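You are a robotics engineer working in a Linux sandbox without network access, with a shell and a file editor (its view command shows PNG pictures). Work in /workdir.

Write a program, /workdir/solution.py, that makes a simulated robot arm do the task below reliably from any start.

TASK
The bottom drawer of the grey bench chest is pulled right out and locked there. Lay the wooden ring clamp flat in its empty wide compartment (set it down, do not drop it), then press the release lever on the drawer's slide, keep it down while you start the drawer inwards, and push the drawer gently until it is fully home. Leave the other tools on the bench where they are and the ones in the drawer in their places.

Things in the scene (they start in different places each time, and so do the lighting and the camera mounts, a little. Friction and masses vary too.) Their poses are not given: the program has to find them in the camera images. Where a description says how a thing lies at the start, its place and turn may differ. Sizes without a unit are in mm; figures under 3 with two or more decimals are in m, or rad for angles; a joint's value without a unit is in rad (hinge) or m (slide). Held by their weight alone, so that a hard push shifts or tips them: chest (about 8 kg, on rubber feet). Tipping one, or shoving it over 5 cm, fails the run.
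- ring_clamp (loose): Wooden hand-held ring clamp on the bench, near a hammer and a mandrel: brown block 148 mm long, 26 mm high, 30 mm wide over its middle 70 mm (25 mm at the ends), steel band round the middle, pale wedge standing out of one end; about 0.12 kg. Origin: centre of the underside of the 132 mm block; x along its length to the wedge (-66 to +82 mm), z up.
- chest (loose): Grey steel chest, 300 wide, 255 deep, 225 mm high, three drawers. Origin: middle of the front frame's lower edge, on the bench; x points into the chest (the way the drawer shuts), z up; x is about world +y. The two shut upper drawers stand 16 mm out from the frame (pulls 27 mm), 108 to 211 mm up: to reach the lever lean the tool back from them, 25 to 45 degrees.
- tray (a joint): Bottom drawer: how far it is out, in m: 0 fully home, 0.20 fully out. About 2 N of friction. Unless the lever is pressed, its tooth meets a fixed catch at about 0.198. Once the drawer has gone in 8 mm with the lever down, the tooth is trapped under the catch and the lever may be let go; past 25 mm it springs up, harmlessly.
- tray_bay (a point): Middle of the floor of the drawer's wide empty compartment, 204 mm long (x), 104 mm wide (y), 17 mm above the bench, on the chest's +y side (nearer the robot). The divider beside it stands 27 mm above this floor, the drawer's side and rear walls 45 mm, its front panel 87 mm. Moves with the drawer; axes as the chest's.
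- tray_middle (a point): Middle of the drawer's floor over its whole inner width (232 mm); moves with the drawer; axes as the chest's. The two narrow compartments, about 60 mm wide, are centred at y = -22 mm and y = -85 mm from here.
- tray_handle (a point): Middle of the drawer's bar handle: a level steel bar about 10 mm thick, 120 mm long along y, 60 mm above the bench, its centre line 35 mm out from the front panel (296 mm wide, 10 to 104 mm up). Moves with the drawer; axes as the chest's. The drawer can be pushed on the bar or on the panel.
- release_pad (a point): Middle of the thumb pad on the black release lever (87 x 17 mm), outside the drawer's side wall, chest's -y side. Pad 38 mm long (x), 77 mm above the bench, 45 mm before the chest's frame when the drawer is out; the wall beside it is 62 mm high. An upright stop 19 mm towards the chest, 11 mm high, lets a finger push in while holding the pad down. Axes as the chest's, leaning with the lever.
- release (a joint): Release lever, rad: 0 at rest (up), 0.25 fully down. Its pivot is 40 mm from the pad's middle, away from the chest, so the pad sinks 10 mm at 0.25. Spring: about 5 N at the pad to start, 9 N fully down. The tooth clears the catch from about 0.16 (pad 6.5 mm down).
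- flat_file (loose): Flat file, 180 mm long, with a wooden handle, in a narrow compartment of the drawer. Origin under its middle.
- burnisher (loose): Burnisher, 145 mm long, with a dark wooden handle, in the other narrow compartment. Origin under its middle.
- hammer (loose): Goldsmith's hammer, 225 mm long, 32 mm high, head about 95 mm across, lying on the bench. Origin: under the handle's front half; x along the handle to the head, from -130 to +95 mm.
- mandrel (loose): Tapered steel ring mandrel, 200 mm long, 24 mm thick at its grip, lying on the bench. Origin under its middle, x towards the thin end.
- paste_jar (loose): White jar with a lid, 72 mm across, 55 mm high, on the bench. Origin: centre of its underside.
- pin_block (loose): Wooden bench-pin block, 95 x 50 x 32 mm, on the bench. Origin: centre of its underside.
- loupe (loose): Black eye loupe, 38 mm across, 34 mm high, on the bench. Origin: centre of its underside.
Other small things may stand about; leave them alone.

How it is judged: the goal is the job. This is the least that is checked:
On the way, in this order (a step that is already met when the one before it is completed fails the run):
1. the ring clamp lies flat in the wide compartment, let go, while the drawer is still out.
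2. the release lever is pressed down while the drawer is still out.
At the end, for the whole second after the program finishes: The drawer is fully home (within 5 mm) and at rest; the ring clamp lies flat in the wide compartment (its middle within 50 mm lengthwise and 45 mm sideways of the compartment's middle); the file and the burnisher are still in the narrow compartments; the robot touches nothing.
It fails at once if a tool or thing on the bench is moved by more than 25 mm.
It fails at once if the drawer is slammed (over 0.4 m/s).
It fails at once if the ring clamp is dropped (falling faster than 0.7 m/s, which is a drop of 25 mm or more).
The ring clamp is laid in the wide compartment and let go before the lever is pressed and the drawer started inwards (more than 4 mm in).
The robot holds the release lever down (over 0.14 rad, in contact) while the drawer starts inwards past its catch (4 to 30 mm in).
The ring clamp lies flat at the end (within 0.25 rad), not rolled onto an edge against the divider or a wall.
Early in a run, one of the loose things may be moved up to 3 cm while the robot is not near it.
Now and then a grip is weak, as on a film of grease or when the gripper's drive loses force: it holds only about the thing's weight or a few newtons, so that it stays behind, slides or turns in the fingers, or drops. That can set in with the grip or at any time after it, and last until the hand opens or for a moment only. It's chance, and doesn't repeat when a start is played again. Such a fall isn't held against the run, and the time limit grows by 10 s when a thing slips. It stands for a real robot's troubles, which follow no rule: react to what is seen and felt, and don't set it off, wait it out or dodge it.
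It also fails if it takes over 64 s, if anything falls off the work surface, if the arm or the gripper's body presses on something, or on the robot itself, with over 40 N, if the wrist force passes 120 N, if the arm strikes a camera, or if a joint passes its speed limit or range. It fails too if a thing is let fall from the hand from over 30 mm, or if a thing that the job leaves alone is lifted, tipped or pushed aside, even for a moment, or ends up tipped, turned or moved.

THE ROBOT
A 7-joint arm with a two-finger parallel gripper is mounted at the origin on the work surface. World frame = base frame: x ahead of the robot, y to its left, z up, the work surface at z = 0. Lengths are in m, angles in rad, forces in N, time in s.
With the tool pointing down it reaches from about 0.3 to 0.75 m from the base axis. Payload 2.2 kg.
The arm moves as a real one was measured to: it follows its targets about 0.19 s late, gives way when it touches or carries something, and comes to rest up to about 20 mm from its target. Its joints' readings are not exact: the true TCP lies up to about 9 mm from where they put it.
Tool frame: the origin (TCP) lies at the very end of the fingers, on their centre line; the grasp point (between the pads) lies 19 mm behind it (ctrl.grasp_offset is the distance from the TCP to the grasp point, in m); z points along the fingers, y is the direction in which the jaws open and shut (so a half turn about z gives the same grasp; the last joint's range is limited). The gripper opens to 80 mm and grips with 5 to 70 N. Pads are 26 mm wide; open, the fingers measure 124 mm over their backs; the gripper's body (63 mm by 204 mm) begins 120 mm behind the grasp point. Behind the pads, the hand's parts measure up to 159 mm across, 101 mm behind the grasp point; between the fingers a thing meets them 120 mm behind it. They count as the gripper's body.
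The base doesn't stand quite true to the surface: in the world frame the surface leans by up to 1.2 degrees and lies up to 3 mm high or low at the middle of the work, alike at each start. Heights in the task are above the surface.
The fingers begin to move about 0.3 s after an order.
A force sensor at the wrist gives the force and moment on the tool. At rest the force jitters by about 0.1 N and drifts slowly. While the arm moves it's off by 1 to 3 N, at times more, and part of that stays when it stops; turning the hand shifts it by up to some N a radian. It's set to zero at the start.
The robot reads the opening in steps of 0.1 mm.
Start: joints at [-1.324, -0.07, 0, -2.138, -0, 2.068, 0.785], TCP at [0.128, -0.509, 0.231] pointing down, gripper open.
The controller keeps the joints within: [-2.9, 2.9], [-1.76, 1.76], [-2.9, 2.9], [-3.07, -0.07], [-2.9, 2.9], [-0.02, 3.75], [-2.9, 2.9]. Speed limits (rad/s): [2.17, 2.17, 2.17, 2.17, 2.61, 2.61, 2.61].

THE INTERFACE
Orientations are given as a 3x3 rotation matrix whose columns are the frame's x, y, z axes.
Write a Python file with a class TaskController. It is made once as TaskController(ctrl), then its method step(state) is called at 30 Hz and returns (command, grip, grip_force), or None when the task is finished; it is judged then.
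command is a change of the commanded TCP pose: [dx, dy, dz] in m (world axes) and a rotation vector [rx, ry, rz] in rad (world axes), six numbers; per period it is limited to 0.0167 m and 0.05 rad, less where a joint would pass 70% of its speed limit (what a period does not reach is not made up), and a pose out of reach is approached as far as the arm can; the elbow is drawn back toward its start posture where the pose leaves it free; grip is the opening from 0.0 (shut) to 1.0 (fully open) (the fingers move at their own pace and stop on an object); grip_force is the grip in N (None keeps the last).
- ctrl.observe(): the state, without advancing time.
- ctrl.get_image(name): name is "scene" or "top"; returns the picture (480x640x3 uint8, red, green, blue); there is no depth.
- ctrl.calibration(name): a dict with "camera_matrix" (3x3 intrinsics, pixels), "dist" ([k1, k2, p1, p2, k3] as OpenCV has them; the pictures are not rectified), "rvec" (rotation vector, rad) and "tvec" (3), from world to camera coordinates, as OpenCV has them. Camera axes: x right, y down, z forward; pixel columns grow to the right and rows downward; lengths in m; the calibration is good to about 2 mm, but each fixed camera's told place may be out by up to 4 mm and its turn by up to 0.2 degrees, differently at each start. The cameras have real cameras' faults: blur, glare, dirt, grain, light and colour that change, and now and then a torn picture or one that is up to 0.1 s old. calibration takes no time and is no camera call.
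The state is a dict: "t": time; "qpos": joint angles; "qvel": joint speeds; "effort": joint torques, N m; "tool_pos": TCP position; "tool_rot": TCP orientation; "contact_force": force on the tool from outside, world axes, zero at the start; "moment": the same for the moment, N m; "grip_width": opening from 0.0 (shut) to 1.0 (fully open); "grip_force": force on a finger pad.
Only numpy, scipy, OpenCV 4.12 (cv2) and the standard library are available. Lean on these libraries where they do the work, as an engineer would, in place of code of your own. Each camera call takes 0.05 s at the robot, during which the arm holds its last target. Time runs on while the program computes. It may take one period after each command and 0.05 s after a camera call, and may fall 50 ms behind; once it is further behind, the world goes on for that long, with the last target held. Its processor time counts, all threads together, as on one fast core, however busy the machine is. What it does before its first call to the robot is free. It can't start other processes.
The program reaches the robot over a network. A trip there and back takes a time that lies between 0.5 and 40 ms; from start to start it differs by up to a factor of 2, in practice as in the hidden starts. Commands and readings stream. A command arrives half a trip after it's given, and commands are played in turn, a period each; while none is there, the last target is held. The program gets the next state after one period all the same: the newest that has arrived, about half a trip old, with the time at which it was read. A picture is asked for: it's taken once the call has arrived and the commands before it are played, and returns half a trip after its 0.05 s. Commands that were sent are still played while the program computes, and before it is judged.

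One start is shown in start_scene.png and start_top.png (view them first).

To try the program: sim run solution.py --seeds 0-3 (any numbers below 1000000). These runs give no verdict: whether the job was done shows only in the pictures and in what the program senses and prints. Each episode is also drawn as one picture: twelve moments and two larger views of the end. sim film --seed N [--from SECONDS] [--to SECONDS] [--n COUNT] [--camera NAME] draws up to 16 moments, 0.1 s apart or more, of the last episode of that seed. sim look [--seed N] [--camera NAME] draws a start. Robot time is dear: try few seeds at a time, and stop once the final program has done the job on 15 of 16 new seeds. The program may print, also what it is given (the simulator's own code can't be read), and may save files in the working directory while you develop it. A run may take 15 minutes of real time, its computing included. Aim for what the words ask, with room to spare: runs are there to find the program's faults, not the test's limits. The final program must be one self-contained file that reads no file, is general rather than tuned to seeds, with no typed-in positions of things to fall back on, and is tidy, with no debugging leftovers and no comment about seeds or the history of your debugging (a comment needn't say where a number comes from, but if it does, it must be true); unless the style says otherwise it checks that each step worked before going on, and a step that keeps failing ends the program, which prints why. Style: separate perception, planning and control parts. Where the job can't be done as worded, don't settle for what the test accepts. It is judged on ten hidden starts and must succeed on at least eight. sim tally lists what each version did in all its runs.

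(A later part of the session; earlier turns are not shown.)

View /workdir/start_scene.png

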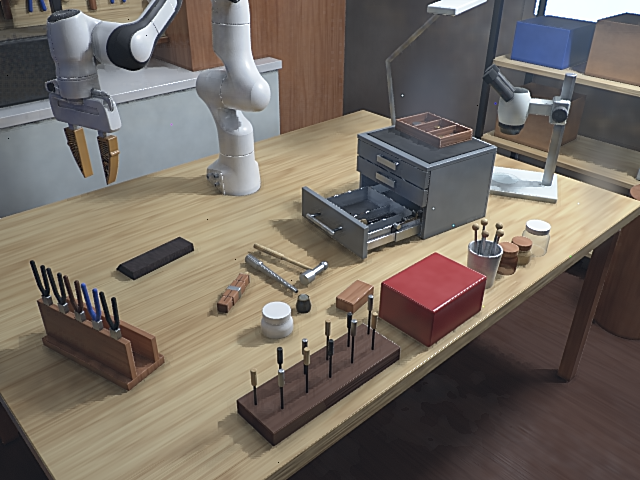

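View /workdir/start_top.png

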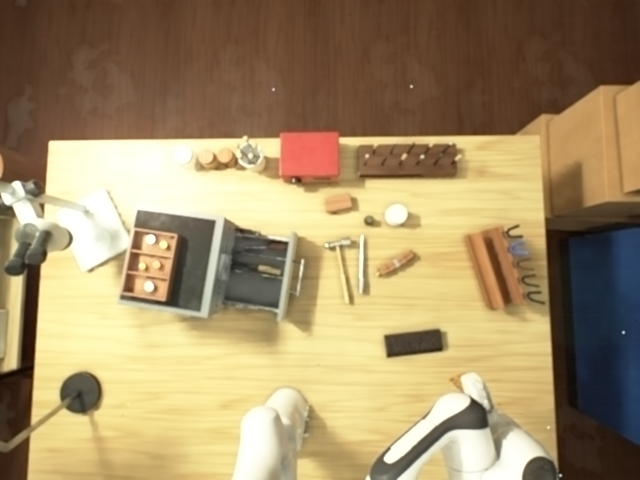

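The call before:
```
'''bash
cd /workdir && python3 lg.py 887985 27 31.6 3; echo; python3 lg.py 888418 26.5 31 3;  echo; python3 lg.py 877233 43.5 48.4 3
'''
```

```text
27.02 [ -37.2 -130.3   94.4] err [ 0.3  0.2  0.4] trim [-0.1 -3.8 -0.5] rot [ 0.1 -0.1  0.4] F [ 5.3 -0.5  2.3] w5.0 0 [ 0.4  2.   0.1]
27.12 [ -37.1 -130.6   94.5] err [ 0.3 -0.1  2.9] trim [-0.2 -3.8 -0.4] rot [ 0.1 -0.1  0.4] F [ 5.4 -0.4  2.3] w5.0 0 [ 0.4  2.   0.1]
27.22 [ -37.3 -130.9   94.4] err [ 0.2 -0.4  5.3] trim [-0.2 -3.7 -0.4] rot [ 0.1 -0.2  0.4] F [ 5.2 -0.3  2.4] w5.0 0 [ 0.4  2.   0.1]
27.32 [ -37.6 -131.2   93.5] err [-0.1 -0.7  7. ] trim [-0.2 -3.6 -0.4] rot [ 0.1 -0.2  0.4] F [ 5.4 -0.1  2.4] w5.0 0 [ 0.4  2.   0.1]
27.42 [ -37.8 -131.4   91.6] err [-0.3 -0.9  7.5] trim [-0.1 -3.4 -0.4] rot [ 0.1 -0.2  0.3] F [ 5.2 -0.1  2.3] w5.0 0 [ 0.4  2.   0.1]
27.52 [ -37.8 -131.5   88.9] err [-0.4 -1.   7.4] trim [-0.  -3.1 -0.4] rot [ 0.  -0.1  0.2] F [ 5.5 -0.4  2.1] w5.0 0 [ 0.4  2.   0.1]
27.62 [ -37.8 -131.4   86.1] err [-0.3 -0.9  7. ] trim [ 0.1 -2.9 -0.4] rot [ 0.  -0.1  0.1] F [ 5.3 -0.5  2.2] w5.0 0 [ 0.4  2.   0.1]
27.72 [ -37.5 -131.5   84. ] err [ 0.  -1.1  7.8] trim [ 0.1 -2.7 -0.4] rot [ 0.1 -0.   0.1] F [ 4.6  0.1  5. ] w5.0 2 [ 0.4  2.   0.1]
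27.82 [ -37.6 -131.7   84.3] err [-0.1 -1.7 11.6] trim [ 0.1 -2.7 -0.4] rot [ 0.2 -0.   0. ] F [ 4.8  0.4  4.6] w5.0 1 [ 0.4  2.   0.1]
27.92 [ -37.6 -131.7   83.9] err [-0.  -2.  14.7] trim [ 0.1 -2.7 -0.4] rot [ 0.3 -0.  -0. ] F [ 4.4  0.5  5.9] w5.0 2 [ 0.4  2.   0.1]
28.02 [ -37.3 -131.7   82.8] err [ 0.3 -2.5 17.1] trim [ 0.1 -2.7 -0.4] rot [ 0.3  0.  -0.1] F [ 4.7  0.6  6.3] w5.0 2 [ 0.4  2.   0.1]
28.12 [ -36.7 -131.7   81. ] err [ 0.8 -3.  18.8] trim [-0.  -2.7 -0.4] rot [ 0.4  0.1 -0.2] F [ 4.3  0.7  7.4] w5.0 3 [ 0.4  2.   0.1]
28.22 [ -36.7 -131.8   80.3] err [ 0.8 -3.8 21.6] trim [-0.3 -2.7 -0.4] rot [ 0.5  0.1 -0.2] F [ 3.8  1.1  9.1] w5.0 3 [ 0.4  2.   0.1]
28.32 [ -36.8 -131.7   79.6] err [ 0.8 -4.4 24.3] trim [-0.4 -2.7 -0.4] rot [ 0.6  0.1 -0.3] F [  4.2   1.1  10.3] w5.0 4 [ 0.4  2.   0.1]
28.42 [ -36.7 -131.7   78.9] err [ 0.9 -5.2 27.2] trim [-0.6 -2.7 -0.4] rot [ 0.6  0.  -0.3] F [  3.4   1.4  12.4] w5.0 5 [ 0.4  2.   0.1]
28.52 [ -36.8 -131.6   78.7] err [ 0.8 -6.  30.5] trim [-0.8 -2.7 -0.4] rot [ 0.7 -0.  -0.3] F [  3.7   1.4  13.5] w5.0 5 [ 0.4  2.   0.1]
28.62 [ -36.7 -131.6   78.3] err [ 0.9 -6.9 33.6] trim [-1.  -2.7 -0.4] rot [ 0.8 -0.1 -0.3] F [  3.3   1.4  15.2] w5.0 6 [ 0.4  2.   0.1]
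28.72 [ -36.7 -131.6   78. ] err [ 0.9 -7.8 36.8] trim [-1.2 -2.7 -0.4] rot [ 0.8 -0.2 -0.3] F [  3.3   1.4  16.5] w5.0 7 [ 0.4  2.   0.1]
28.82 [ -36.8 -134.2   77.1] err [  0.9 -10.2  39.4] trim [-1.4 -2.7 -0.4] rot [ 0.6 -0.7 -0.5] F [ 4.4 -0.8 17.3] w5.2 9 [ 0.4  2.   0.1]
28.92 [ -36.5 -134.5   76.4] err [  1.1 -11.1  42.2] trim [-1.6 -2.7 -0.4] rot [ 0.7 -0.7 -0.6] F [  3.7   0.7  18.9] w5.2 10 [ 0.4  2.   0.1]
29.02 [ -36.5 -134.4   76.2] err [  1.2 -11.4  45.5] trim [-1.9 -2.7 -0.4] rot [ 0.7 -0.7 -0.6] F [  3.5   0.1  19.9] w5.2 10 [ 0.4  2.   0.1]
29.12 [ -36.4 -134.4   75.6] err [  1.3 -11.7  48.4] trim [-2.2 -2.7 -0.4] rot [ 0.8 -0.7 -0.6] F [ 3.9 -0.1 20.3] w5.2 10 [ 0.4  2.   0.1]
29.22 [ -35.1 -134.3   69.4] err [  2.6 -11.2  43.6] trim [-2.6 -2.7 -0.4] rot [ 0.7 -0.7 -0.6] F [ 2.4 -1.2 27.6] w5.2 15 [ 0.4  2.   0.1]
29.32 [ -33.7 -134.8   69.6] err [  3.9 -13.   41. ] trim [-3.5 -2.7 -0.4] rot [ 0.9 -0.8 -0.6] F [  4.2   2.7  22.6] w5.2 12 [ 0.4  2.   0.1]
29.42 [ -33.6 -134.7   69.6] err [  4.  -14.2  38.2] trim [-4.4 -2.7 -0.4] rot [ 0.9 -0.8 -0.6] F [  3.8   2.3  23.6] w5.2 13 [ 0.4  2.   0.1]
29.52 [ -33.7 -134.7   69.6] err [  4.  -15.5  35.5] trim [-5.4 -2.7 -0.4] rot [ 0.9 -0.8 -0.6] F [  4.1   2.1  23. ] w5.2 12 [ 0.4  2.   0.1]
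29.62 [ -33.7 -134.6   69.7] err [  4.  -16.4  33.2] trim [-6.4 -2.7 -0.4] rot [ 0.9 -0.8 -0.5] F [  4.6   1.3  22. ] w5.2 12 [ 0.4  2.   0.1]
29.72 [ -33.7 -134.5   69.8] err [  2.6 -16.9  31.5] trim [-6.7 -2.7 -0.4] rot [ 0.9 -0.8 -0.4] F [  5.5   0.1  20.5] w5.2 12 [ 0.4  2.   0.1]
29.82 [ -33.8 -134.4   69.9] err [  0.5 -16.9  30.6] trim [-6.7 -2.7 -0.4] rot [ 0.8 -0.9 -0.3] F [ 6.  -0.8 19. ] w5.2 12 [ 0.4  2.   0.1]
29.92 [ -33.7 -134.2   70. ] err [ -1.4 -16.3  30.1] trim [-6.7 -2.7 -0.4] rot [ 0.7 -0.9 -0.2] F [ 5.7 -2.  17.8] w5.2 12 [ 0.4  2.   0.1]
30.02 [ -33.6 -134.1   70.1] err [ -3.3 -15.5  30.1] trim [-6.7 -2.7 -0.4] rot [ 0.5 -1.  -0. ] F [ 5.3 -2.5 17.3] w5.2 12 [ 0.4  2.   0.1]
30.12 [ -33.5 -134.1   70.1] err [ -5.2 -14.5  30.3] trim [-6.7 -2.7 -0.4] rot [ 0.4 -1.   0.2] F [ 4.6 -2.4 16.9] w5.2 11 [ 0.4  2.   0.1]
30.22 [ -33.4 -134.1   70.2] err [ -7.1 -13.7  30.7] trim [-6.7 -2.7 -0.4] rot [ 0.3 -1.   0.3] F [ 4.5 -2.7 16. ] w5.2 11 [ 0.4  2.   0.1]
30.32 [ -33.3 -134.    70.3] err [ -9.  -12.6  31.6] trim [-6.7 -2.7 -0.4] rot [ 0.1 -0.9  0.3] F [ 4.  -3.  15.3] w5.2 11 [ 0.4  2.   0.1]
30.42 [ -33.2 -134.1   70.3] err [-10.9 -11.6  32.4] trim [-6.7 -2.7 -0.4] rot [-0.1 -0.8  0.3] F [ 3.5 -2.7 15.5] w5.2 11 [ 0.4  2.   0.1]
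30.52 [ -33.1 -134.1   70.3] err [-12.8 -10.7  33.2] trim [-6.7 -2.7 -0.4] rot [-0.3 -0.7  0.3] F [ 2.8 -2.4 15.6] w5.2 11 [ 0.4  2.   0.1]
30.62 [ -32.6 -134.3   70.2] err [-14.3 -10.1  33.8] trim [-6.7 -2.7 -0.4] rot [-0.4 -0.6  0.2] F [ 2.2 -1.7 16.2] w5.2 11 [ 0.4  2.   0.1]
30.72 [ -31.3 -134.4   70.1] err [-14.9  -9.7  34. ] trim [-6.7 -2.7 -0.4] rot [-0.5 -0.4  0.2] F [ 2.4 -1.3 17. ] w5.2 11 [ 0.4  2.   0.1]
30.82 [ -29.  -134.5   70. ] err [-14.7  -9.5  34. ] trim [-6.7 -2.7 -0.4] rot [-0.5 -0.3  0.2] F [ 2.5 -1.  17.3] w5.2 11 [ 0.4  2.   0.1]
30.92 [ -26.3 -134.5   70.1] err [-14.   -9.5  34. ] trim [-6.7 -2.7 -0.4] rot [-0.4 -0.2  0.2] F [ 2.7 -0.7 17.2] w5.2 11 [ 0.4  2.   0.1]
31.02 [ -23.7 -134.6   70.1] err [-13.4  -9.3  34. ] trim [-6.7 -2.7 -0.4] rot [-0.3 -0.1  0.2] F [ 2.9 -1.4 17.1] w5.2 11 [ 0.4  2.   0.1]
31.12 [ -21.3 -134.6   70.1] err [-13.   -9.   34.1] trim [-6.7 -2.7 -0.5] rot [-0.2 -0.   0.2] F [ 3.1 -1.4 17. ] w5.2 11 [ 0.4  2.   0.1]
31.22 [ -19.3 -134.6   70.1] err [-4.9 -8.7 34.1] trim [-6.  -2.7 -0.5] rot [-0.1  0.1  0.3] F [ 3.  -1.2 17.2] w5.2 11 [ 0.4  2.   0.1]
31.32 [ -17.4 -134.6   70.1] err [-3.1 -8.5 34.2] trim [-4.1 -2.7 -0.5] rot [-0.   0.1  0.3] F [ 3. -1. 17.] w5.2 11 [ 0.4  2.   0.1]
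31.42 [ -16.6 -134.8   70. ] err [-2.2 -8.5 34.1] trim [-2.9 -2.7 -0.5] rot [ 0.   0.2  0.3] F [ 4.  -0.4 17.9] w5.2 11 [ 0.4  2.   0.1]
31.52 [ -16.5 -134.8   70. ] err [ 0.2  0.  -0.4] trim [-2.3 -2.7 -0.5] rot [ 0.   0.2  0.3] F [ 3.7 -0.2 17.8] w5.2 11 [ 0.4  2.   0.1]

26.52 [ -36.8 -133.4   94.4] err [ 0.6 -2.9  5.4] trim [ 0.4 -2.7 -0.5] rot [ 0.3 -0.4  0.4] F [-2.  -0.4 -0.7] w5.0 0 [-2.4  2.7  0.4]
26.62 [ -37.  -133.3   93.6] err [ 0.5 -2.8  7. ] trim [ 0.2 -2.  -0.5] rot [ 0.3 -0.4  0.3] F [-1.9 -0.6 -0.3] w5.0 0 [-2.4  2.7  0.4]
26.73 [ -37.2 -132.7   91.5] err [ 0.4 -2.3  7.5] trim [ 0.1 -1.4 -0.5] rot [ 0.2 -0.3  0.2] F [-2.  -0.3 -0.3] w5.0 0 [-2.4  2.7  0.4]
26.82 [ -37.3 -132.    88.9] err [ 0.2 -1.5  7.3] trim [ 0.1 -1.  -0.5] rot [ 0.2 -0.2  0.1] F [-2.  -0.2 -0.2] w5.0 0 [-2.4  2.7  0.4]
26.93 [ -37.3 -131.5   86.3] err [ 0.3 -1.   7.3] trim [ 0.  -0.7 -0.5] rot [ 0.1 -0.1  0. ] F [-2.  -0.7  1.2] w5.0 1 [-2.4  2.7  0.4]
27.02 [ -37.1 -131.8   86.3] err [ 0.5 -1.3 10.7] trim [-0.1 -0.7 -0.5] rot [ 0.2 -0.1 -0.1] F [-2.7 -0.1  2.1] w5.0 1 [-2.4  2.7  0.4]
27.12 [ -37.3 -131.7   86. ] err [ 0.3 -1.2 14. ] trim [-0.1 -0.7 -0.5] rot [ 0.3 -0.1 -0.1] F [-2.3 -0.3  2.6] w5.0 2 [-2.4  2.7  0.4]
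27.23 [ -37.  -131.8   85.2] err [ 0.6 -1.3 16.6] trim [-0.2 -0.7 -0.5] rot [ 0.3 -0.1 -0.2] F [-2.6 -0.1  3.1] w5.0 2 [-2.4  2.7  0.4]
27.32 [ -36.6 -131.8   83.6] err [ 1.1 -1.5 18.5] trim [-0.4 -0.7 -0.5] rot [ 0.4 -0.  -0.3] F [-3.   0.2  5.6] w5.0 3 [-2.4  2.7  0.4]
27.43 [ -36.7 -131.9   82.8] err [ 1.  -1.8 21.2] trim [-0.6 -0.7 -0.5] rot [ 0.4 -0.  -0.4] F [-3.   0.5  6. ] w5.0 3 [-2.4  2.7  0.4]
27.52 [ -36.8 -131.9   81.7] err [ 0.9 -2.1 23.6] trim [-0.8 -0.7 -0.5] rot [ 0.5  0.  -0.4] F [-2.8  0.4  6.7] w5.0 3 [-2.4  2.7  0.4]
27.62 [ -36.7 -131.9   80.5] err [ 1.1 -2.5 25.9] trim [-1.  -0.7 -0.5] rot [ 0.6  0.1 -0.5] F [-3.7  0.8  9.6] w5.0 5 [-2.4  2.7  0.4]
27.73 [ -36.7 -131.9   80.4] err [ 1.1 -3.1 29.4] trim [-1.2 -0.7 -0.5] rot [ 0.6  0.1 -0.5] F [-3.5  1.2 10. ] w5.0 5 [-2.4  2.7  0.4]
27.82 [ -36.7 -131.9   80. ] err [ 1.1 -3.8 32.4] trim [-1.4 -0.7 -0.5] rot [ 0.7  0.  -0.4] F [-3.7  1.2 12.1] w5.0 6 [-2.4  2.7  0.4]
27.93 [ -36.7 -131.9   79.7] err [ 1.1 -4.6 35.6] trim [-1.7 -0.7 -0.5] rot [ 0.8 -0.  -0.4] F [-4.   1.3 13.4] w5.0 7 [-2.4  2.7  0.4]
28.02 [ -36.7 -131.9   79.3] err [ 1.2 -5.4 38.8] trim [-1.9 -0.7 -0.5] rot [ 0.9 -0.1 -0.3] F [-4.3  1.9 14.8] w5.0 8 [-2.4  2.7  0.4]
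28.12 [ -36.6 -131.9   78.9] err [ 1.3 -6.4 41.9] trim [-2.1 -0.7 -0.5] rot [ 1.  -0.1 -0.3] F [-4.5  2.2 16.3] w5.0 8 [-2.4  2.7  0.4]
28.23 [ -36.5 -131.9   78.3] err [ 1.4 -7.6 44.8] trim [-2.4 -0.7 -0.5] rot [ 1.  -0.2 -0.3] F [-4.5  2.2 16.9] w5.0 9 [-2.4  2.7  0.4]
28.32 [ -36.  -131.5   74.3] err [ 2.  -7.6 43.9] trim [-2.7 -0.7 -0.5] rot [ 0.9 -0.2 -0.3] F [-0. -1.  8.] w5.0 4 [-2.4  2.7  0.4]
28.43 [ -33.  -129.5   70.6] err [ 4.9 -7.7 38.2] trim [-3.6 -0.7 -0.5] rot [ 1.  -0.1 -0.1] F [-3.1  5.3 19.7] w5.3 15 [-2.4  2.7  0.4]
28.52 [ -31.6 -129.1   70.8] err [ 6.3 -8.7 36.7] trim [-5.  -0.7 -0.5] rot [ 1.1 -0.2  0. ] F [-3.1  2.2 18.3] w5.2 13 [-2.4  2.7  0.4]
28.62 [ -31.6 -129.2   70.9] err [ 6.3 -9.8 35. ] trim [-6.5 -0.7 -0.5] rot [ 1.1 -0.2  0. ] F [-2.5  2.2 17.7] w5.2 13 [-2.4  2.7  0.4]
28.73 [ -31.7 -129.1   70.9] err [  6.2 -10.8  33.6] trim [-8.  -0.7 -0.4] rot [ 1.2 -0.2  0. ] F [-2.   1.6 17.1] w5.2 13 [-2.4  2.7  0.4]
28.82 [ -31.7 -129.1   71. ] err [  5.5 -11.5  32.5] trim [-9.  -0.7 -0.4] rot [ 1.2 -0.2 -0. ] F [-1.4  1.3 16.4] w5.2 12 [-2.4  2.7  0.4]
28.93 [ -31.8 -129.    71. ] err [  3.4 -12.1  31.6] trim [-9.  -0.7 -0.4] rot [ 1.2 -0.2 -0. ] F [-0.6  0.7 15.9] w5.2 12 [-2.4  2.7  0.4]
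29.02 [ -31.8 -129.    71.1] err [  1.4 -12.4  31. ] trim [-9.  -0.7 -0.4] rot [ 1.1 -0.3  0. ] F [-0.9  0.7 15.7] w5.2 12 [-2.4  2.7  0.4]
29.12 [ -31.6 -128.9   71.1] err [ -0.4 -12.8  30.4] trim [-9.  -0.7 -0.4] rot [ 1.  -0.4  0.1] F [-1.5  0.5 15.1] w5.2 11 [-2.4  2.7  0.4]
29.23 [ -31.5 -128.8   71.1] err [ -2.3 -13.   30. ] trim [-9.  -0.7 -0.4] rot [ 0.8 -0.6  0.2] F [-2.1  0.1 14.9] w5.2 11 [-2.4  2.7  0.4]
29.32 [ -31.4 -128.7   71.1] err [ -4.2 -13.1  29.7] trim [-9.  -0.7 -0.4] rot [ 0.6 -0.7  0.3] F [-2.6  0.1 14.9] w5.2 11 [-2.4  2.7  0.4]
29.43 [ -31.3 -128.7   71.1] err [ -6.1 -13.3  29.4] trim [-9.  -0.7 -0.4] rot [ 0.4 -0.9  0.4] F [-3.4  0.1 15. ] w5.2 11 [-2.4  2.7  0.4]
29.52 [ -31.2 -128.7   71.1] err [ -8.  -13.4  29.1] trim [-9.  -0.7 -0.4] rot [ 0.2 -1.   0.4] F [-3.8  0.1 14.9] w5.2 10 [-2.4  2.7  0.4]
29.62 [ -31.1 -128.7   71.1] err [ -9.9 -13.6  28.8] trim [-9.  -0.7 -0.4] rot [ 0.1 -1.   0.4] F [-4.4  0.  14.8] w5.2 10 [-2.4  2.7  0.4]
29.73 [ -30.6 -128.6   71.1] err [-11.4 -13.5  28.6] trim [-9.  -0.7 -0.4] rot [-0.  -0.9  0.4] F [-4.6 -0.3 14.6] w5.2 10 [-2.4  2.7  0.4]
29.82 [ -29.6 -128.6   71.1] err [-12.4 -13.5  28.6] trim [-9.  -0.7 -0.4] rot [-0.1 -0.9  0.3] F [-4.5 -0.4 14. ] w5.2 10 [-2.4  2.7  0.4]
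29.93 [ -28.1 -128.6   71.1] err [-12.9 -13.5  28.6] trim [-9.  -0.7 -0.5] rot [-0.2 -0.8  0.2] F [-4.4 -0.6 13.9] w5.2 10 [-2.4  2.7  0.4]
30.02 [ -26.3 -128.6   71.1] err [-13.2 -13.3  28.9] trim [-9.  -0.7 -0.5] rot [-0.3 -0.7  0.1] F [-4.3 -0.9 13.5] w5.2 10 [-2.4  2.7  0.4]
30.12 [ -24.5 -128.6   71.1] err [-13.3 -13.   29.2] trim [-9.  -0.7 -0.5] rot [-0.3 -0.7  0. ] F [-4.1 -1.4 13.7] w5.2 9 [-2.4  2.7  0.4]
30.23 [ -22.8 -128.6   71.1] err [-13.6 -12.5  29.5] trim [-9.  -0.7 -0.5] rot [-0.4 -0.7 -0.1] F [-4.  -1.4 13.4] w5.2 9 [-2.4  2.7  0.4]
30.32 [ -21.3 -128.6   71.1] err [-14.1 -11.9  29.9] trim [-9.  -0.7 -0.5] rot [-0.5 -0.6 -0.1] F [-4.1 -1.9 13.1] w5.2 9 [-2.4  2.7  0.4]
30.43 [ -19.9 -128.5   71.1] err [-14.7 -11.   30.4] trim [-9.  -0.7 -0.6] rot [-0.5 -0.6 -0.2] F [-4.1 -2.3 13. ] w5.2 9 [-2.4  2.7  0.4]
30.52 [ -18.7 -128.5   71.1] err [-15.5 -10.1  30.8] trim [-9.  -0.7 -0.6] rot [-0.6 -0.6 -0.2] F [-4.2 -2.5 13.1] w5.2 9 [-2.4  2.7  0.4]
30.62 [ -17.6 -128.5   71.2] err [-6.3 -9.1 31.5] trim [-8.3 -0.7 -0.6] rot [-0.7 -0.6 -0.3] F [-4.1 -2.6 12.5] w5.2 8 [-2.4  2.7  0.4]
30.73 [ -16.4 -128.6   71.1] err [-5.1 -8.2 32.2] trim [-6.3 -0.8 -0.6] rot [-0.7 -0.5 -0.3] F [-4.2 -1.9 12.8] w5.2 9 [-2.4  2.7  0.4]
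30.82 [ -15.8 -128.9   70.9] err [-4.5 -8.  32.3] trim [-4.4 -0.8 -0.6] rot [-0.7 -0.5 -0.2] F [-3.  -0.4 14.3] w5.2 10 [-2.4  2.7  0.4]
30.93 [ -15.7 -129.    70.9] err [ 0.2  0.  -0.4] trim [-3.4 -0.8 -0.6] rot [-0.7 -0.5 -0.2] F [-3.9  0.4 14.8] w5.2 10 [-2.4  2.7  0.4]

43.51 [ -36.5 -130.7   83.3] err [ 0.2 -0.3  5.9] trim [ 6.6 -8.3  1.3] rot [-0.  0.  0.] F [-2.8  1.6 -0.7] w5.0 0 [ 0.8  5.   1.7]
43.61 [ -36.5 -130.5   80.7] err [ 0.2 -0.1  5.8] trim [ 6.5 -8.3  1.3] rot [-0.  0.  0.] F [-2.4  1.7 -0.4] w5.0 0 [ 0.8  5.   1.7]
43.71 [ -36.4 -130.6   78.6] err [ 0.3 -0.1  6.3] trim [ 6.5 -8.2  1.3] rot [ 0. -0. -0.] F [-2.7  1.7  1.1] w5.0 1 [ 0.8  5.   1.7]
43.81 [ -36.2 -130.9   78. ] err [ 0.5 -0.5  8.8] trim [ 6.4 -8.2  1.3] rot [ 0.1 -0.1 -0. ] F [-3.2  2.2  2.2] w5.0 1 [ 0.8  5.   1.7]
43.91 [ -36.1 -131.    77.7] err [ 0.6 -0.8 12. ] trim [ 6.2 -8.2  1.3] rot [ 0.1 -0.1 -0. ] F [-3.4  2.3  2.8] w5.0 2 [ 0.8  5.   1.7]
44.01 [ -36.  -130.7   76.8] err [ 0.8 -1.3 14.5] trim [ 6.1 -8.2  1.3] rot [ 0.1 -0.1  0. ] F [-3.7  4.6  4.2] w5.0 4 [ 0.8  5.   1.7]
44.11 [ -35.5 -129.3   74.7] err [ 1.2 -1.9 15.9] trim [ 5.8 -8.2  1.3] rot [ 0.2  0.   0.2] F [-4.1  5.   5.8] w5.0 5 [ 0.8  5.   1.7]
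44.21 [ -35.1 -128.8   73.3] err [ 1.7 -2.6 18. ] trim [ 5.5 -8.2  1.3] rot [ 0.3  0.1  0.2] F [-4.4  4.3  6.4] w5.2 5 [ 0.8  5.   1.7]
44.31 [ -34.8 -128.7   72.1] err [ 2.  -3.7 20.4] trim [ 5.  -8.2  1.3] rot [ 0.4 -0.   0.3] F [-4.4  4.5  6.8] w5.2 5 [ 0.8  5.   1.7]
44.41 [ -34.5 -128.7   70.7] err [ 2.3 -5.  22.5] trim [ 4.5 -8.2  1.3] rot [ 0.6 -0.1  0.3] F [-5.   4.9  8.8] w5.2 6 [ 0.8  5.   1.7]
44.51 [ -34.  -128.7   70.3] err [ 2.9 -6.5 25.6] trim [ 3.9 -8.2  1.3] rot [ 0.8 -0.2  0.2] F [-4.6  5.1 10.3] w5.2 6 [ 0.8  5.   1.7]
44.61 [ -33.4 -128.6   70.1] err [ 3.5 -7.8 28.9] trim [ 3.1 -8.2  1.3] rot [ 0.9 -0.3  0.2] F [-4.5  4.7 11.5] w5.2 7 [ 0.8  5.   1.7]
44.71 [ -33.  -128.5   69.8] err [ 3.9 -9.  32. ] trim [ 2.2 -8.2  1.3] rot [ 1.  -0.4  0.2] F [-4.6  4.7 13.5] w5.2 7 [ 0.8  5.   1.7]
44.81 [ -32.7 -128.4   69.5] err [  4.2 -10.2  35.3] trim [ 1.2 -8.2  1.3] rot [ 1.1 -0.5  0.1] F [-4.2  4.6 14.7] w5.2 8 [ 0.8  5.   1.7]
44.91 [ -32.7 -128.3   69.2] err [  4.3 -11.4  38.5] trim [ 0.2 -8.2  1.3] rot [ 1.2 -0.6  0. ] F [-4.5  4.5 16. ] w5.2 8 [ 0.8  5.   1.7]
45.01 [ -32.7 -128.3   69. ] err [  4.2 -12.6  41.7] trim [-0.8 -8.2  1.4] rot [ 1.3 -0.7 -0.1] F [-4.3  4.4 17.4] w5.2 9 [ 0.8  5.   1.7]
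45.11 [ -32.8 -128.2   68.7] err [  4.1 -13.8  45. ] trim [-1.8 -8.2  1.4] rot [ 1.3 -0.8 -0.1] F [-4.3  4.3 18.3] w5.2 9 [ 0.8  5.   1.7]
45.21 [ -32.9 -128.2   68.3] err [  4.1 -14.9  48.1] trim [-2.7 -8.2  1.4] rot [ 1.4 -0.8 -0.2] F [-4.1  4.5 20.4] w5.2 10 [ 0.8  5.   1.7]
45.31 [ -33.  -128.1   68. ] err [  4.  -16.   51.3] trim [-3.7 -8.2  1.4] rot [ 1.4 -0.9 -0.2] F [-4.1  4.3 21.5] w5.2 11 [ 0.8  5.   1.7]
45.41 [ -33.  -128.1   67.8] err [  4.  -17.2  54.5] trim [-4.6 -8.2  1.4] rot [ 1.4 -0.9 -0.2] F [-4.1  4.4 23.3] w5.2 11 [ 0.8  5.   1.7]
45.51 [ -33.1 -128.1   67.4] err [  4.  -18.3  57.7] trim [-5.5 -8.2  1.4] rot [ 1.4 -1.  -0.3] F [-4.   4.4 24.6] w5.2 12 [ 0.8  5.   1.7]
45.61 [ -33.1 -128.1   67.2] err [  3.9 -19.5  61. ] trim [-6.4 -8.2  1.4] rot [ 1.4 -1.  -0.3] F [-3.8  4.1 25.9] w5.2 13 [ 0.8  5.   1.7]
45.71 [ -33.2 -128.1   66.9] err [  3.9 -20.6  64.1] trim [-7.3 -8.2  1.5] rot [ 1.4 -1.  -0.3] F [-3.8  4.2 27.7] w5.2 14 [ 0.8  5.   1.7]
45.81 [ -33.6 -130.2   65.7] err [  3.5 -23.   64.3] trim [-8.1 -8.2  1.5] rot [ 1.2 -1.3 -0.6] F [-3.2  0.9 28.5] w6.2 31 [ 0.8  5.   1.7]
45.91 [ -33.4 -131.6   65.3] err [  3.6 -24.1  61. ] trim [-9.  -8.2  1.5] rot [ 1.1 -1.4 -0.8] F [-2.8  1.4 29.3] w8.9 30 [ 0.8  5.   1.7]
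46.01 [ -33.5 -131.7   65.4] err [  3.6 -24.1  58. ] trim [-9.8 -8.2  1.5] rot [ 1.1 -1.4 -0.8] F [-2.6  1.8 29. ] w8.9 30 [ 0.8  5.   1.7]
46.11 [ -33.5 -131.8   65.4] err [  3.6 -24.3  55.1] trim [-10.6  -8.2   1.5] rot [ 1.1 -1.5 -0.8] F [-2.8  2.4 28.6] w8.9 30 [ 0.8  5.   1.7]
46.21 [ -33.5 -131.9   65.5] err [  3.6 -24.8  52.1] trim [-11.4  -8.2   1.6] rot [ 1.1 -1.5 -0.8] F [-2.8  2.9 28.1] w8.9 30 [ 0.8  5.   1.7]
46.31 [ -33.5 -131.9   65.6] err [  2.9 -25.5  49.2] trim [-12.   -8.2   1.6] rot [ 1.1 -1.5 -0.8] F [-2.7  3.3 26.9] w8.9 30 [ 0.8  5.   1.7]
46.41 [ -33.6 -131.9   65.7] err [  0.7 -26.3  46.3] trim [-12.   -8.2   1.6] rot [ 1.1 -1.5 -0.8] F [-1.3  3.1 25.5] w8.7 30 [ 0.8  5.   1.7]
46.51 [ -33.5 -131.8   65.9] err [ -1.3 -26.4  43.5] trim [-12.   -8.2   1.6] rot [ 1.  -1.5 -0.7] F [-1.   1.4 23.1] w8.7 30 [ 0.8  5.   1.7]
46.61 [ -33.5 -131.7   66. ] err [ -3.2 -26.   40.6] trim [-12.   -8.2   1.6] rot [ 0.8 -1.4 -0.6] F [-1.4  0.7 21.2] w8.6 30 [ 0.8  5.   1.7]
46.71 [ -33.4 -131.7   66.1] err [ -5.1 -25.4  37.9] trim [-12.   -8.2   1.6] rot [ 0.6 -1.2 -0.6] F [-1.8  0.4 20.2] w8.5 30 [ 0.8  5.   1.7]
46.81 [ -33.3 -131.7   66.2] err [ -7.  -24.8  35.8] trim [-12.   -8.2   1.6] rot [ 0.3 -1.  -0.5] F [-2.8  0.2 18.4] w8.3 30 [ 0.8  5.   1.7]
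46.91 [ -33.2 -131.7   66.3] err [ -8.9 -24.2  34.3] trim [-12.   -8.2   1.6] rot [-0.  -0.8 -0.4] F [-3.5  0.3 17.6] w8.3 30 [ 0.8  5.   1.7]
47.01 [ -33.1 -131.7   66.3] err [-10.8 -23.6  33. ] trim [-12.   -8.2   1.6] rot [-0.3 -0.6 -0.4] F [-4.3  0.6 17. ] w8.2 30 [ 0.8  5.   1.7]
47.11 [ -33.  -131.7   66.3] err [-12.7 -23.1  32.1] trim [-12.   -8.2   1.6] rot [-0.6 -0.5 -0.4] F [-4.8  0.3 16.1] w8.2 30 [ 0.8  5.   1.7]
47.21 [ -32.5 -131.7   66.4] err [-14.3 -22.5  31.7] trim [-12.   -8.2   1.5] rot [-0.7 -0.3 -0.3] F [-4.8  0.2 14.7] w8.2 30 [ 0.8  5.   1.7]
47.31 [ -31.7 -131.7   66.5] err [-15.4 -21.5  32. ] trim [-12.   -8.2   1.5] rot [-0.8 -0.3 -0.3] F [-4.6 -0.8 13.3] w8.1 30 [ 0.8  5.   1.7]
47.41 [ -30.7 -131.6   66.7] err [-16.5 -20.1  33.1] trim [-12.   -8.2   1.5] rot [-0.9 -0.2 -0.2] F [-4.7 -1.8 11.8] w7.9 30 [ 0.8  5.   1.7]
47.51 [ -29.6 -131.7   66.7] err [-17.4 -18.8  34.2] trim [-12.   -8.2   1.5] rot [-0.9 -0.1 -0.2] F [-4.6 -0.6 12.5] w7.8 30 [ 0.8  5.   1.7]
47.61 [ -28.1 -131.8   66.5] err [-17.9 -18.2  34.6] trim [-12.   -8.2   1.5] rot [-0.9 -0.1 -0.2] F [-5.1  0.2 13.8] w7.9 30 [ 0.8  5.   1.7]
47.71 [ -26.1 -132.    66.5] err [-17.9 -17.8  34.6] trim [-12.   -8.2   1.5] rot [-0.9 -0.  -0.1] F [-4.8  0.9 14.8] w8.1 30 [ 0.8  5.   1.7]
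47.81 [ -23.8 -132.    66.4] err [-17.6 -17.7  34.2] trim [-12.   -8.2   1.4] rot [-0.8  0.  -0.1] F [-4.7  1.7 15.3] w8.1 30 [ 0.8  5.   1.7]
47.91 [ -21.7 -132.1   66.4] err [-17.4 -17.7  33.8] trim [-12.   -8.2   1.4] rot [-0.8  0.1  0. ] F [-4.3  1.7 15.4] w8.1 30 [ 0.8  5.   1.7]
48.01 [ -19.8 -132.1   66.4] err [ -6.2 -17.6  33.4] trim [-10.6  -8.4   1.4] rot [-0.8  0.1  0.1] F [-4.3  1.6 15.6] w8.1 30 [ 0.8  5.   1.7]
48.11 [ -18.5 -132.2   66.4] err [ -4.9 -17.6  33. ] trim [-8.6 -8.5  1.4] rot [-0.7  0.1  0.1] F [-2.4  1.4 15.1] w8.1 30 [ 0.8  5.   1.7]
48.21 [ -18.5 -132.2   66.4] err [ -4.8 -17.8  32.4] trim [-6.7 -8.5  1.4] rot [-0.7  0.1  0.1] F [-2.8  2.1 15.6] w8.1 30 [ 0.8  5.   1.7]
```

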